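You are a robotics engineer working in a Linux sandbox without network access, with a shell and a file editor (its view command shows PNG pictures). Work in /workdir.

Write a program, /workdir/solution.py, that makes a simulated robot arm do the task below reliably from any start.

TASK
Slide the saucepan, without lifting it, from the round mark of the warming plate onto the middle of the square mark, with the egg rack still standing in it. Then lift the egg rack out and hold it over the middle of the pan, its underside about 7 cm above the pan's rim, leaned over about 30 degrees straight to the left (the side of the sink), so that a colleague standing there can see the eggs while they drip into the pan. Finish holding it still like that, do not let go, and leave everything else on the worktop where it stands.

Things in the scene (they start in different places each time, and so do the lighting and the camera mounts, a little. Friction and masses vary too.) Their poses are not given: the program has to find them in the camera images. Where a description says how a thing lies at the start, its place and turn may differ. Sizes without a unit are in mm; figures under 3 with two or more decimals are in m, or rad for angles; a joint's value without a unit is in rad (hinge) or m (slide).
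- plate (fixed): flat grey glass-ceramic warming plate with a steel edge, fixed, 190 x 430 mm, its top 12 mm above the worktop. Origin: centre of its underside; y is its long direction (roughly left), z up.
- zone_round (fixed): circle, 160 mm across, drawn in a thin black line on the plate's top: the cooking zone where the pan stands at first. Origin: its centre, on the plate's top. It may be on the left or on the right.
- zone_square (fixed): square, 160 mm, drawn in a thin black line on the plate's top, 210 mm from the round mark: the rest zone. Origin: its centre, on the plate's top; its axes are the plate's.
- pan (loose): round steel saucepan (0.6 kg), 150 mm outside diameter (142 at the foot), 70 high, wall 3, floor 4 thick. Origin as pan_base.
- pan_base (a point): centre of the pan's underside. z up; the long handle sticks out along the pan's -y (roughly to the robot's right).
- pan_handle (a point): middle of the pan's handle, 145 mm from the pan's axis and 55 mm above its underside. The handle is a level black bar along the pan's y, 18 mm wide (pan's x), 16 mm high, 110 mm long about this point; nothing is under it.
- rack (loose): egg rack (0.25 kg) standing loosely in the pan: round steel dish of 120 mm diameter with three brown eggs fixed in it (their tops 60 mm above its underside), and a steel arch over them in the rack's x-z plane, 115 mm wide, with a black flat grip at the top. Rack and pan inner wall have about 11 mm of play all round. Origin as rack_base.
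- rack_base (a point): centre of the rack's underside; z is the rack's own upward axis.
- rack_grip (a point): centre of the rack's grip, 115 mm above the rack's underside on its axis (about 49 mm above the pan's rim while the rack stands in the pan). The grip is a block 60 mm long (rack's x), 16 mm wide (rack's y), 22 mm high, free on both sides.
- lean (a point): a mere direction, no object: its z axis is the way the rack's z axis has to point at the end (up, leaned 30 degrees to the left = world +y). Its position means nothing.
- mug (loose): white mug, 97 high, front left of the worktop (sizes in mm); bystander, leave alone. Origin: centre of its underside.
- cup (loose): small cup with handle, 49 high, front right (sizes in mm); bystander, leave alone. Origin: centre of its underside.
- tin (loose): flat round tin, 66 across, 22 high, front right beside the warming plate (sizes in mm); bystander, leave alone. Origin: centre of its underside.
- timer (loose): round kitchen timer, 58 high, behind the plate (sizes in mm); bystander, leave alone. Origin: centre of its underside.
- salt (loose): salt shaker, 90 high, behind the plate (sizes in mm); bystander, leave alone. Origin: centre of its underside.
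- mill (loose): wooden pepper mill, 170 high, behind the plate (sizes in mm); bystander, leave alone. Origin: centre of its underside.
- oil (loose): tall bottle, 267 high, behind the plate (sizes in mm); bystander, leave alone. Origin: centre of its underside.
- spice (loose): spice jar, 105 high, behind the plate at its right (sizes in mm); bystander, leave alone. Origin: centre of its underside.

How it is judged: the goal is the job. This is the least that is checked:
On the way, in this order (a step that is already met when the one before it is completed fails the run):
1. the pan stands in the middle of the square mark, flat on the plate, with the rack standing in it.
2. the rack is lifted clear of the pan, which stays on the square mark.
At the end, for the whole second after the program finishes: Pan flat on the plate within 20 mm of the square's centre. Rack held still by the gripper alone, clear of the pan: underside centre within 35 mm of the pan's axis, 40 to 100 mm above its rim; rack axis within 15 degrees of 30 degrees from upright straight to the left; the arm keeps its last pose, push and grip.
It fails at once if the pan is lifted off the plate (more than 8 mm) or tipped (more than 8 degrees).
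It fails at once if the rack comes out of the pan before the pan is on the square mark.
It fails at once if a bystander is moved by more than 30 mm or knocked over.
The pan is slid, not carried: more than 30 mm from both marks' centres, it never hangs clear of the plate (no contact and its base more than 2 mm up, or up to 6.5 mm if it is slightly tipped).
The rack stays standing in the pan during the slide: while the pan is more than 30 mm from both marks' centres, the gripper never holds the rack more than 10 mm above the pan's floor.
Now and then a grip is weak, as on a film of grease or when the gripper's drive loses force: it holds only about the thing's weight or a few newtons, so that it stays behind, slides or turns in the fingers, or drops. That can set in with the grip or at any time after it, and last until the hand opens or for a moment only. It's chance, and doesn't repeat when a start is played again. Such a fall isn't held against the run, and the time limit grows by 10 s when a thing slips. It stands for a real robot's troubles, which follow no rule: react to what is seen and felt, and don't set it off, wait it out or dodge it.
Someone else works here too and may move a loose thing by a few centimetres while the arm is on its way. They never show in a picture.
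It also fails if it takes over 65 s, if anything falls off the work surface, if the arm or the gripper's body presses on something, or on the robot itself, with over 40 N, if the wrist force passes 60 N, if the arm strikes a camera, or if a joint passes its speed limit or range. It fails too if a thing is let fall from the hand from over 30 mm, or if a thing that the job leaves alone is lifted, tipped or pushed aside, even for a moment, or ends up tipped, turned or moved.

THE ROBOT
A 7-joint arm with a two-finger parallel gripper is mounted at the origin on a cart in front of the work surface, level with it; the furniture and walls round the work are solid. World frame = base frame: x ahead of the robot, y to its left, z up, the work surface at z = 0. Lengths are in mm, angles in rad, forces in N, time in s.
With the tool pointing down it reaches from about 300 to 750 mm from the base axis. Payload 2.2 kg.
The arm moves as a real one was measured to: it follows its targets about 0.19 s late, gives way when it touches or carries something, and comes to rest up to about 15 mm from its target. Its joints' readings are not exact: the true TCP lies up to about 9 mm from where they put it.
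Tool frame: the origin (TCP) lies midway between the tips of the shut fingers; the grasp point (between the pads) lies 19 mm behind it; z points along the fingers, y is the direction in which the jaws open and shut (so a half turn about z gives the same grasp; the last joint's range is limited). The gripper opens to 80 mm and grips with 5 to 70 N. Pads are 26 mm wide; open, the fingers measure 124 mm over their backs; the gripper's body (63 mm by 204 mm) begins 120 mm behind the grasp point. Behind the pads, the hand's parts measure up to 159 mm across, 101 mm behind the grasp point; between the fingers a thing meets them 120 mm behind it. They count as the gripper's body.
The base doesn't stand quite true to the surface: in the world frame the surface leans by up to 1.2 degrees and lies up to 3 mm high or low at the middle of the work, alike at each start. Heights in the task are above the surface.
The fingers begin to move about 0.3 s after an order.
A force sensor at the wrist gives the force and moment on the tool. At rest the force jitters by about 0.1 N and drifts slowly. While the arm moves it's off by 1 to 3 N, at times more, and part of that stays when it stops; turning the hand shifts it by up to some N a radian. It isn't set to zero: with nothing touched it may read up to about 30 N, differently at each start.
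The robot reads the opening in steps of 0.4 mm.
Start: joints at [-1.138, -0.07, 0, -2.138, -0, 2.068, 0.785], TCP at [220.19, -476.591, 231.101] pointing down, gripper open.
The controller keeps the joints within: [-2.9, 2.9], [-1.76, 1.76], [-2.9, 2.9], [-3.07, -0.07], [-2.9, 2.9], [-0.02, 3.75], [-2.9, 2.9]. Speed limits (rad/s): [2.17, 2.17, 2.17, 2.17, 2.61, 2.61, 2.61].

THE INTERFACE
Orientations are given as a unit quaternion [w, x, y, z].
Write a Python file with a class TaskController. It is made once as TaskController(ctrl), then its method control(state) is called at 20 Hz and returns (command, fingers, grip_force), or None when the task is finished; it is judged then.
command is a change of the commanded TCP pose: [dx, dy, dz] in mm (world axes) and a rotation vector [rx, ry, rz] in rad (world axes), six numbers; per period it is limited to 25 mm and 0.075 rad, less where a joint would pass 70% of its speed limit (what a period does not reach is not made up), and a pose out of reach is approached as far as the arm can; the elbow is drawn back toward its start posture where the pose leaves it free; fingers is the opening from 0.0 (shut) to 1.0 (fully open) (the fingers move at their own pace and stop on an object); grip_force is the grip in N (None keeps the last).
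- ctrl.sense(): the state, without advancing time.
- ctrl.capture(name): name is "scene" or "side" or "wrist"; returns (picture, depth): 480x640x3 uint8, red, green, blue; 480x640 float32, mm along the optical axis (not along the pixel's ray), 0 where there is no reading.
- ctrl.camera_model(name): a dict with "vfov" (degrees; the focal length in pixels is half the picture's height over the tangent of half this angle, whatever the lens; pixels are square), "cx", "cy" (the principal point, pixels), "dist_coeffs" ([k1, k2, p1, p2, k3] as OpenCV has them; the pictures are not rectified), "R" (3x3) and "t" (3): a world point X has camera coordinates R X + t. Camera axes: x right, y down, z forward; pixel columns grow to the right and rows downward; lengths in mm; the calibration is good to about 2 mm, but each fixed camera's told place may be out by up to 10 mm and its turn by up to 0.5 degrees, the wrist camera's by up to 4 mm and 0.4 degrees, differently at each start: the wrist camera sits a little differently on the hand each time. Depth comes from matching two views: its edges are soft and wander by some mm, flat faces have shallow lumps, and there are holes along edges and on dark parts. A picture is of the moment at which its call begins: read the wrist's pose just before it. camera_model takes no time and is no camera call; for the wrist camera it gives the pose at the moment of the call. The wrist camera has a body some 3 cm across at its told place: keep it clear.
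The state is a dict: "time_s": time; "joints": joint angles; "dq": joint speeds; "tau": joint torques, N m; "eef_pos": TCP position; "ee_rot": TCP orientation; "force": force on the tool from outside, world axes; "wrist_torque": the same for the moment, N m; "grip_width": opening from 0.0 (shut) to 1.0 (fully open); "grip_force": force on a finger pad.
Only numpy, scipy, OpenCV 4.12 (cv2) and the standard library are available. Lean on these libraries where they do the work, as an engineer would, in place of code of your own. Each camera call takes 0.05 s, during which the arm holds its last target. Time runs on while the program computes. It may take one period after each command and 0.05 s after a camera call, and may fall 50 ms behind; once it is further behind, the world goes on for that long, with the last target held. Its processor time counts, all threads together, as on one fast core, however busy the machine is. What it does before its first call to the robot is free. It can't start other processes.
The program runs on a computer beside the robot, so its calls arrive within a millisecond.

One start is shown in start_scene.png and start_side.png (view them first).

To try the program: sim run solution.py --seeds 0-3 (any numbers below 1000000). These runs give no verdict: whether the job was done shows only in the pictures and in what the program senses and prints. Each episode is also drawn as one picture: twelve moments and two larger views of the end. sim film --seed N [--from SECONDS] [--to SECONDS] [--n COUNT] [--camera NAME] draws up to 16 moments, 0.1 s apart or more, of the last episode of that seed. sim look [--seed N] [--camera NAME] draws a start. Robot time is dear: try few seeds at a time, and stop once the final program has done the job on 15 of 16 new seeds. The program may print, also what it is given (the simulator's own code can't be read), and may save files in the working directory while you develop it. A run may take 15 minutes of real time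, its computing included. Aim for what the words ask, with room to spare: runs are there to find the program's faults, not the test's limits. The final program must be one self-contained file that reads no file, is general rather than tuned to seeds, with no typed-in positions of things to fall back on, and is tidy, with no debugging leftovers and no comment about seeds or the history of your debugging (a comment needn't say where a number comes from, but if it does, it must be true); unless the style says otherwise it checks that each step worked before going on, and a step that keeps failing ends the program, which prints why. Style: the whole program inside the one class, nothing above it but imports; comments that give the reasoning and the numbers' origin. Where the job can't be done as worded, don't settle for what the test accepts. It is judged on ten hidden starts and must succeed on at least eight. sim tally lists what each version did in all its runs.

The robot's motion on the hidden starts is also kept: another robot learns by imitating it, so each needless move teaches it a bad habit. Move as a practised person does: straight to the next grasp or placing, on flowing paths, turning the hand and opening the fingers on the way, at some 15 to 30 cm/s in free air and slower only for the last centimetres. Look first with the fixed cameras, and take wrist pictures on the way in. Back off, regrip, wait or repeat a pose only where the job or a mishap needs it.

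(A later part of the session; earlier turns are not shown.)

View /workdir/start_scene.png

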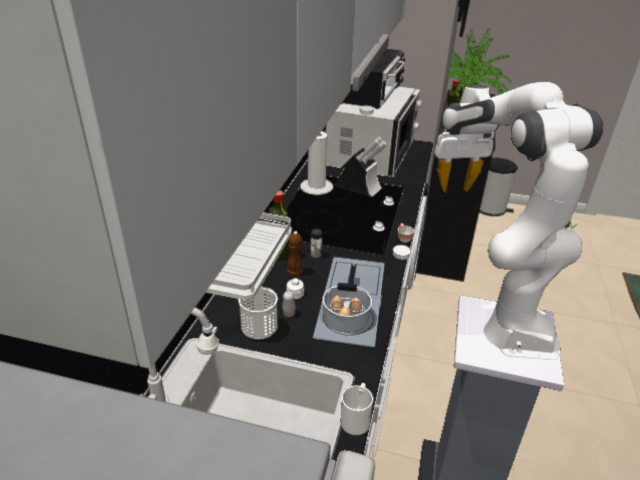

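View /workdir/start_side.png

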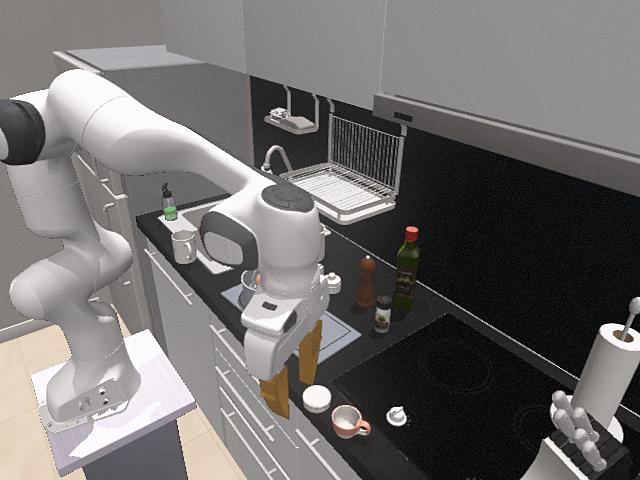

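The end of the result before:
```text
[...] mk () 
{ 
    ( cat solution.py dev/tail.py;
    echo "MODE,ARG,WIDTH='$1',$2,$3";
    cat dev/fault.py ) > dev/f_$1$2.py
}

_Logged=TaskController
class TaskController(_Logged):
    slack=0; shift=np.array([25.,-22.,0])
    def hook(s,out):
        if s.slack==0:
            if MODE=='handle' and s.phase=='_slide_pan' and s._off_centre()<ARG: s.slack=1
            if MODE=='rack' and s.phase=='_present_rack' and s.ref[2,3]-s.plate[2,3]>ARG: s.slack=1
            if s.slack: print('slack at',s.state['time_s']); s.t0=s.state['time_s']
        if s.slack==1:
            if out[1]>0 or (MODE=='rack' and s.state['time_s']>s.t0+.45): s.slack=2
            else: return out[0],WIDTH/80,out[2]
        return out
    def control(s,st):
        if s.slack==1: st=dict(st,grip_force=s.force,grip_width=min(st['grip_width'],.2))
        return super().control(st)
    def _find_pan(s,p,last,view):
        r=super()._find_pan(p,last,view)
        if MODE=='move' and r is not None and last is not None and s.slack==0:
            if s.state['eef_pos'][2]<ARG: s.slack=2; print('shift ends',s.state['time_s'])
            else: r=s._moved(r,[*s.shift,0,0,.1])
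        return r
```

```bash
cd /workdir && md5sum solution.py && sim run solution.py --seeds 200-207 2>&1 | tail -70
```

```text
7b59d5cf152cca5c3db6a71711ae9b0f  solution.py
seed 200: ran (13.21 s, 0.06 s of it while the program computed)
  peaks (forces smoothed over 0.04 s; joint_speed as a share of its limit): {'wrist_N': 4.92, 'joint_speed': 0.46}
  printed:
    Done: the pan is on the square mark and the rack is held leaned over it.
seed 201: ran (12.9 s)
  peaks (forces smoothed over 0.04 s; joint_speed as a share of its limit): {'wrist_N': 4.51, 'joint_speed': 0.46}
  printed:
    Done: the pan is on the square mark and the rack is held leaned over it.
seed 202: ran (13.62 s, 0.07 s of it while the program computed)
  peaks (forces smoothed over 0.04 s; joint_speed as a share of its limit): {'wrist_N': 4.25, 'joint_speed': 0.46}
  printed:
    Done: the pan is on the square mark and the rack is held leaned over it.
seed 203: ran (13.18 s, 0.08 s of it while the program computed)
  peaks (forces smoothed over 0.04 s; joint_speed as a share of its limit): {'wrist_N': 4.05, 'joint_speed': 0.45}
  printed:
    Done: the pan is on the square mark and the rack is held leaned over it.
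seed 204: ran (12.5 s)
  peaks (forces smoothed over 0.04 s; joint_speed as a share of its limit): {'wrist_N': 4.63, 'joint_speed': 0.47}
  printed:
    Done: the pan is on the square mark and the rack is held leaned over it.
seed 205: ran (12.62 s, 0.07 s of it while the program computed)
  peaks (forces smoothed over 0.04 s; joint_speed as a share of its limit): {'wrist_N': 4.15, 'joint_speed': 0.48}
  printed:
    Done: the pan is on the square mark and the rack is held leaned over it.
seed 206: ran (13.2 s, 0.05 s of it while the program computed)
  peaks (forces smoothed over 0.04 s; joint_speed as a share of its limit): {'wrist_N': 4.37, 'joint_speed': 0.47}
  printed:
    Done: the pan is on the square mark and the rack is held leaned over it.
seed 207: ran (12.73 s, 0.08 s of it while the program computed)
  peaks (forces smoothed over 0.04 s; joint_speed as a share of its limit): {'wrist_N': 4.55, 'joint_speed': 0.47}
  printed:
    Done: the pan is on the square mark and the rack is held leaned over it.
seed 200 drawn, picture: /workdir/pics/film_66_200.png
seed 201 drawn, picture: /workdir/pics/film_66_201.png
seed 202 drawn, picture: /workdir/pics/film_66_202.png
seed 203 drawn, picture: /workdir/pics/film_66_203.png
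seed 204 drawn, picture: /workdir/pics/film_66_204.png
seed 205 drawn, picture: /workdir/pics/film_66_205.png
seed 206 drawn, picture: /workdir/pics/film_66_206.png
seed 207 drawn, picture: /workdir/pics/film_66_207.png
8 run
```

View /workdir/pics/film_66_200.png

View /workdir/pics/film_66_202.png

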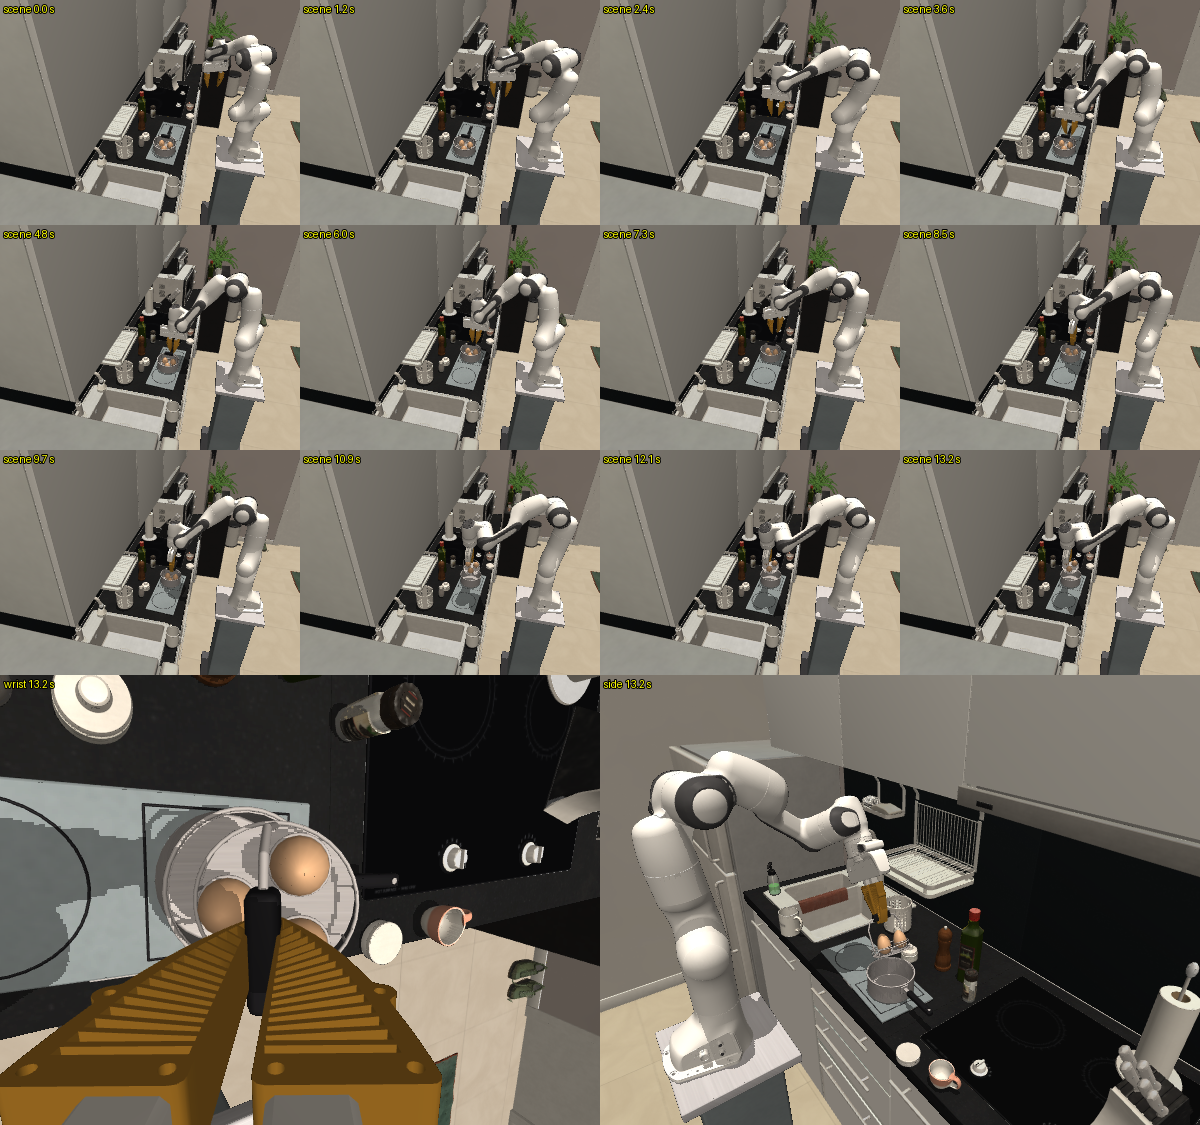

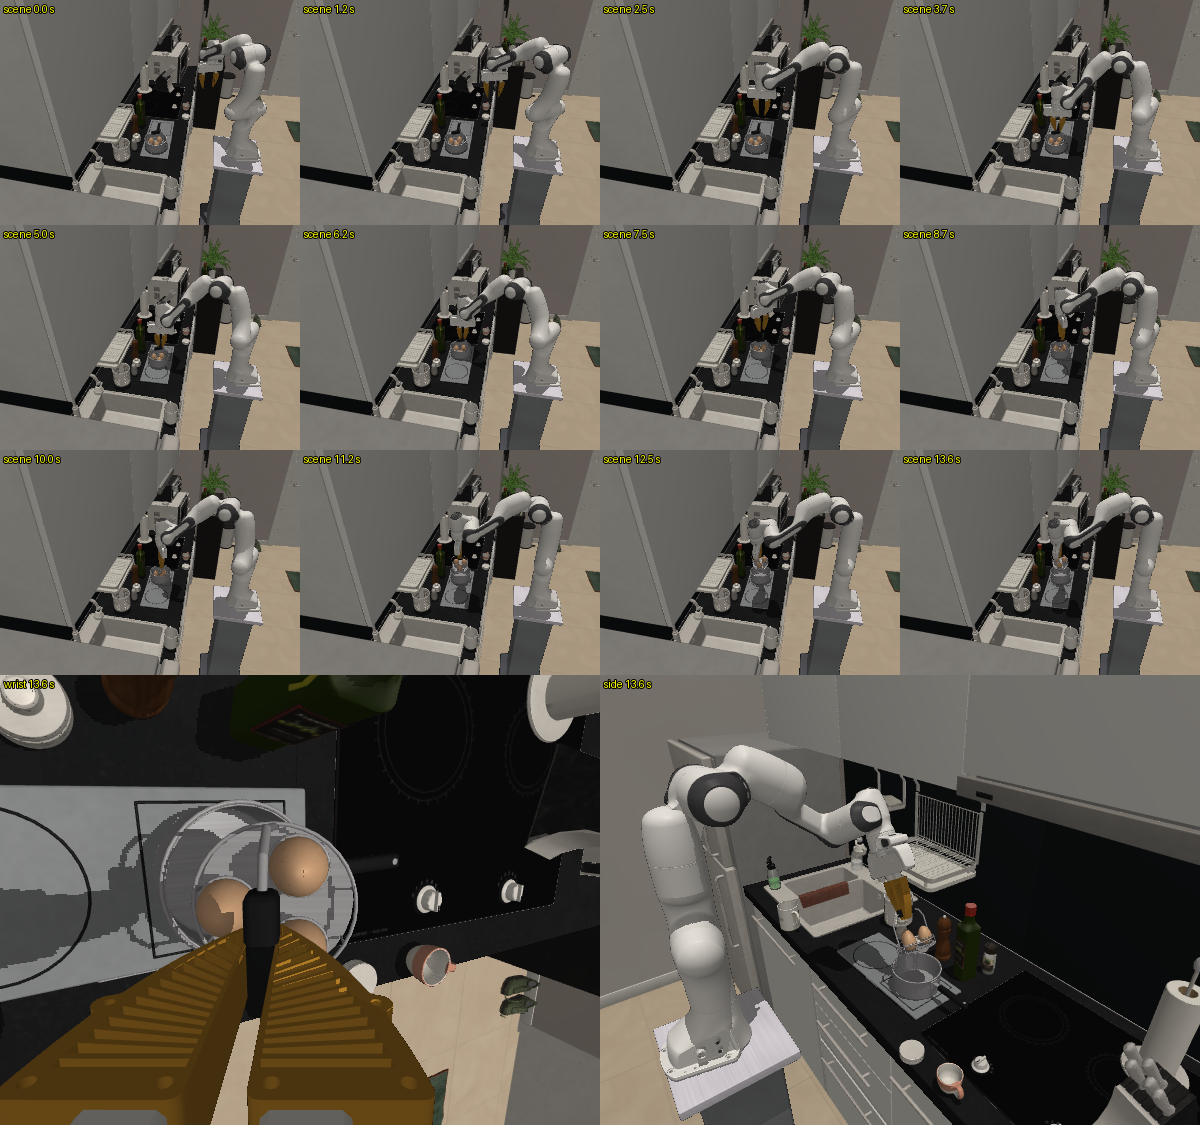

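```bash
cd /workdir && sim run solution.py --seeds 208-215 2>&1 | tail -70; sim tally | tail -4
```

```text
seed 208: ran (12.78 s, 0.08 s of it while the program computed)
  peaks (forces smoothed over 0.04 s; joint_speed as a share of its limit): {'wrist_N': 5.05, 'joint_speed': 0.49}
  printed:
    Done: the pan is on the square mark and the rack is held leaned over it.
seed 209: ran (13.02 s, 0.07 s of it while the program computed)
  peaks (forces smoothed over 0.04 s; joint_speed as a share of its limit): {'wrist_N': 5.09, 'joint_speed': 0.48}
  printed:
    Done: the pan is on the square mark and the rack is held leaned over it.
seed 210: ran (13.91 s, 0.06 s of it while the program computed)
  peaks (forces smoothed over 0.04 s; joint_speed as a share of its limit): {'wrist_N': 4.82, 'joint_speed': 0.47}
  printed:
    Done: the pan is on the square mark and the rack is held leaned over it.
seed 211: ran (15.32 s, 0.07 s of it while the program computed)
  peaks (forces smoothed over 0.04 s; joint_speed as a share of its limit): {'wrist_N': 4.67, 'joint_speed': 0.48}
  printed:
    10.3 s: the grip on the rack is lost
    Done: the pan is on the square mark and the rack is held leaned over it.
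seed 212: ran (12.6 s)
  peaks (forces smoothed over 0.04 s; joint_speed as a share of its limit): {'wrist_N': 5.05, 'joint_speed': 0.48}
  printed:
    Done: the pan is on the square mark and the rack is held leaned over it.
seed 213: ran (14.21 s, 0.06 s of it while the program computed)
  peaks (forces smoothed over 0.04 s; joint_speed as a share of its limit): {'wrist_N': 4.52, 'joint_speed': 0.45}
  printed:
    Done: the pan is on the square mark and the rack is held leaned over it.
seed 214: ran (13.37 s, 0.07 s of it while the program computed)
  peaks (forces smoothed over 0.04 s; joint_speed as a share of its limit): {'wrist_N': 4.95, 'joint_speed': 0.46}
  printed:
    Done: the pan is on the square mark and the rack is held leaned over it.
seed 215: ran (13.82 s, 0.07 s of it while the program computed)
  peaks (forces smoothed over 0.04 s; joint_speed as a share of its limit): {'wrist_N': 5.07, 'joint_speed': 0.48}
  printed:
    Done: the pan is on the square mark and the rack is held leaned over it.
seed 208 drawn, picture: /workdir/pics/film_74_208.png
seed 209 drawn, picture: /workdir/pics/film_74_209.png
seed 210 drawn, picture: /workdir/pics/film_74_210.png
seed 211 drawn, picture: /workdir/pics/film_74_211.png
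seed 212 drawn, picture: /workdir/pics/film_74_212.png
seed 213 drawn, picture: /workdir/pics/film_74_213.png
seed 214 drawn, picture: /workdir/pics/film_74_214.png
seed 215 drawn, picture: /workdir/pics/film_74_215.png
8 run
version 16, dev/f_move100.py: 1 runs, on seeds 30; peak wrist force 4 N, highest fall 0 mm, largest shift of a thing to be left alone 0 mm
version 17, dev/logged.py: 12 runs, on seeds 100-111; peak wrist force 5 N, highest fall 0 mm, largest shift of a thing to be left alone 1 mm
version 18, dev/logged.py: 6 runs, on seeds 7,15,34,105,109,111; peak wrist force 5 N, highest fall 0 mm, largest shift of a thing to be left alone 1 mm
version 19, solution.py as it stands: 16 runs, on seeds 200-215; peak wrist force 5 N, highest fall 0 mm, largest shift of a thing to be left alone 1 mm
```

```bash
cd /workdir && python3 - <<'EOF'
import cv2,numpy as np,glob
tiles=[]
for s in range(200,216):
    f=glob.glob(f'pics/film_*_{s}.png')[0]; im=cv2.imread(f)
    w=im[675:1125,0:600][60:360,60:460]; sd=im[675:1125,600:1200][130:430,170:450]
    t=np.hstack([w,sd]); cv2.putText(t,str(s),(5,22),0,.8,(0,255,255),2); tiles.append(t)
for k in range(2):
    T=tiles[8*k:8*k+8]
    cv2.imwrite(f'dev/ends{k}.png',np.vstack([np.hstack(T[i:i+2]) for i in range(0,8,2)]))
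EOF
sim film --seed 211 --from 9.4 --to 14.2 --n 16 --camera side
```

View /workdir/dev/ends0.png

View /workdir/dev/ends1.png

```text
picture: /workdir/pics/part_1_211.png
```

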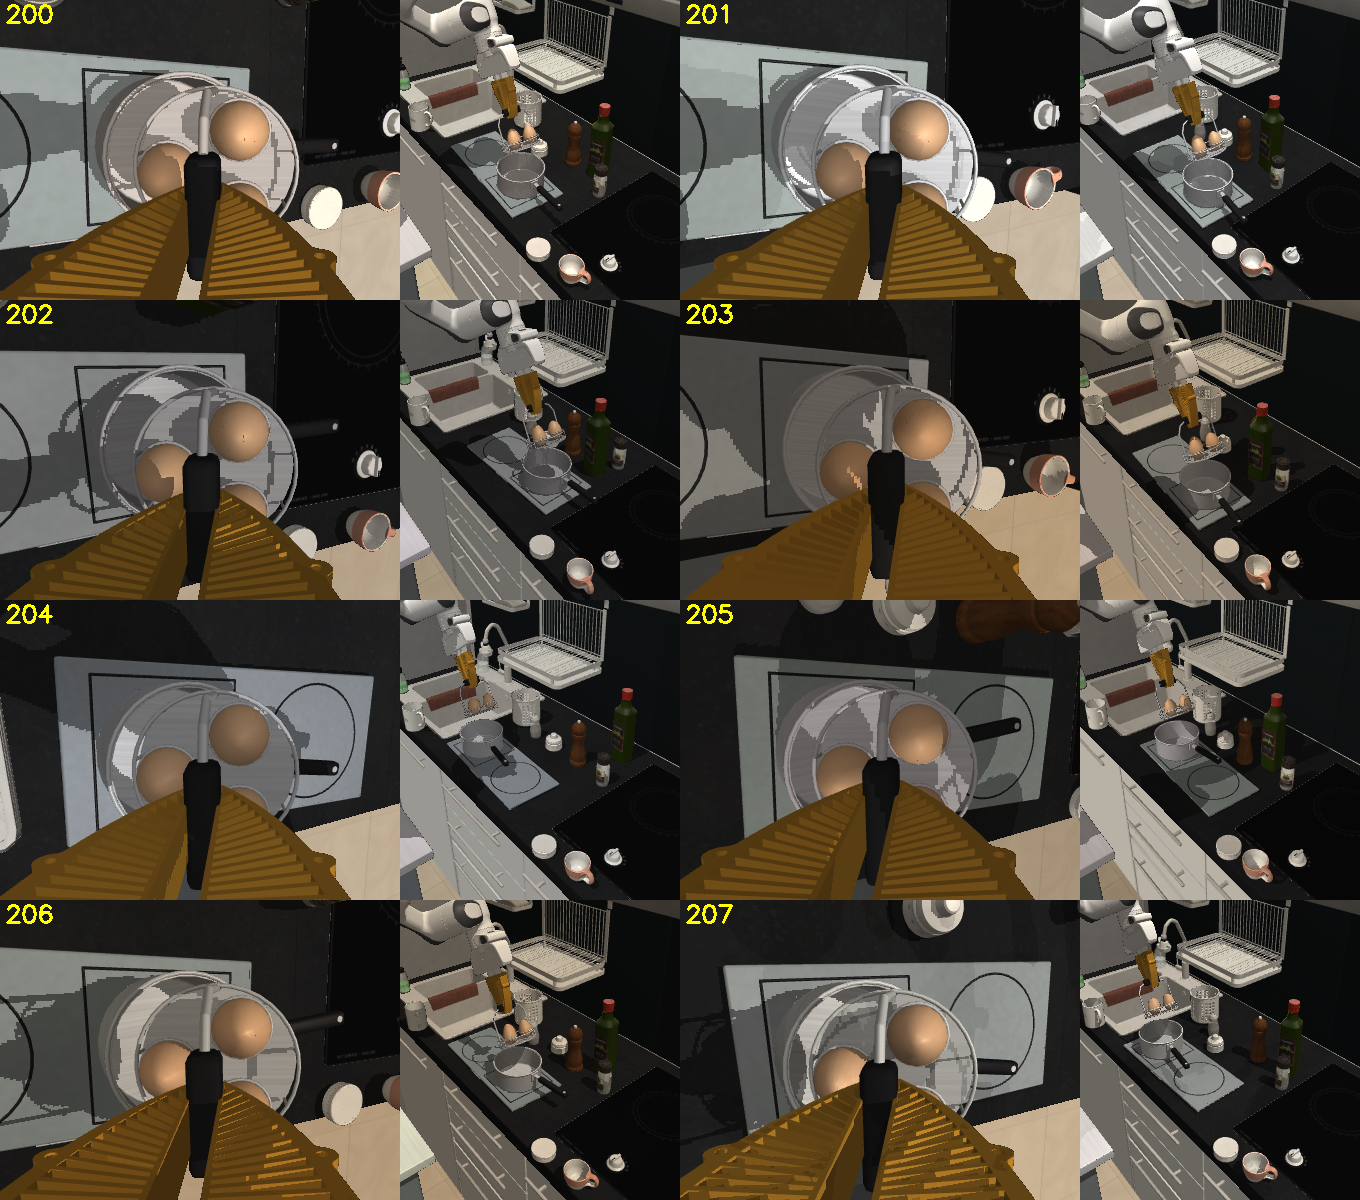

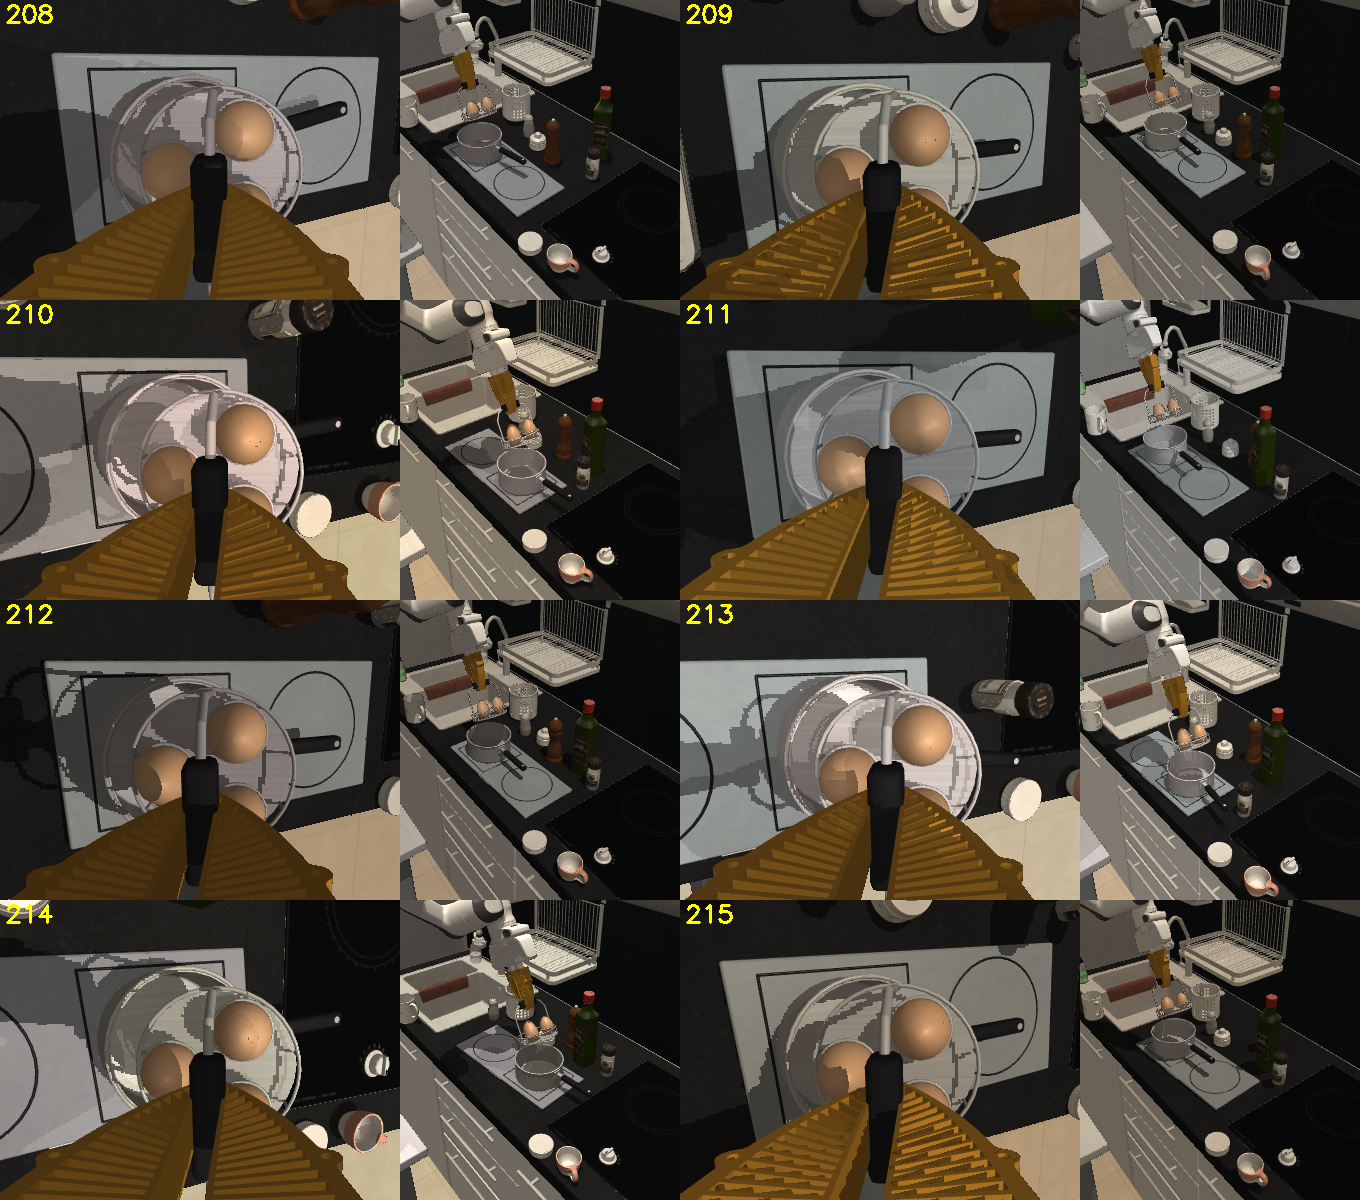

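View /workdir/pics/part_1_211.png

```bash
cd /workdir && md5sum solution.py && sim tally | head -3; sim tally | tail -1
```

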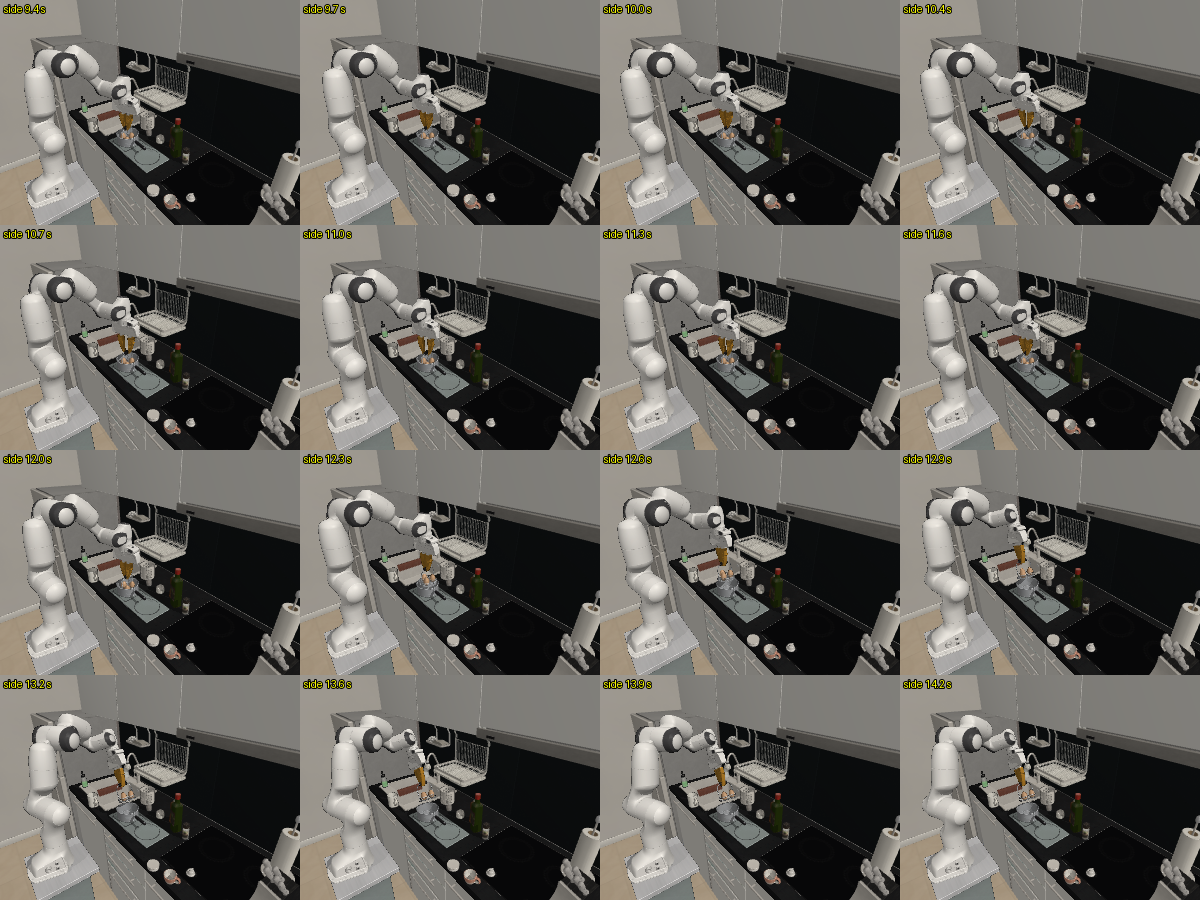

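```text
7b59d5cf152cca5c3db6a71711ae9b0f  solution.py
versions 1-7: 26 runs
version 8, dev/f_rack215.py: 2 runs, on seeds 33,35; peak wrist force 20 N, highest fall 31 mm, largest shift of a thing to be left alone 0 mm
version 9, dev/f_move125.py: 1 runs, on seeds 36; peak wrist force 6 N, highest fall 0 mm, largest shift of a thing to be left alone 1 mm
version 19, solution.py as it stands: 16 runs, on seeds 200-215; peak wrist force 5 N, highest fall 0 mm, largest shift of a thing to be left alone 1 mm
```

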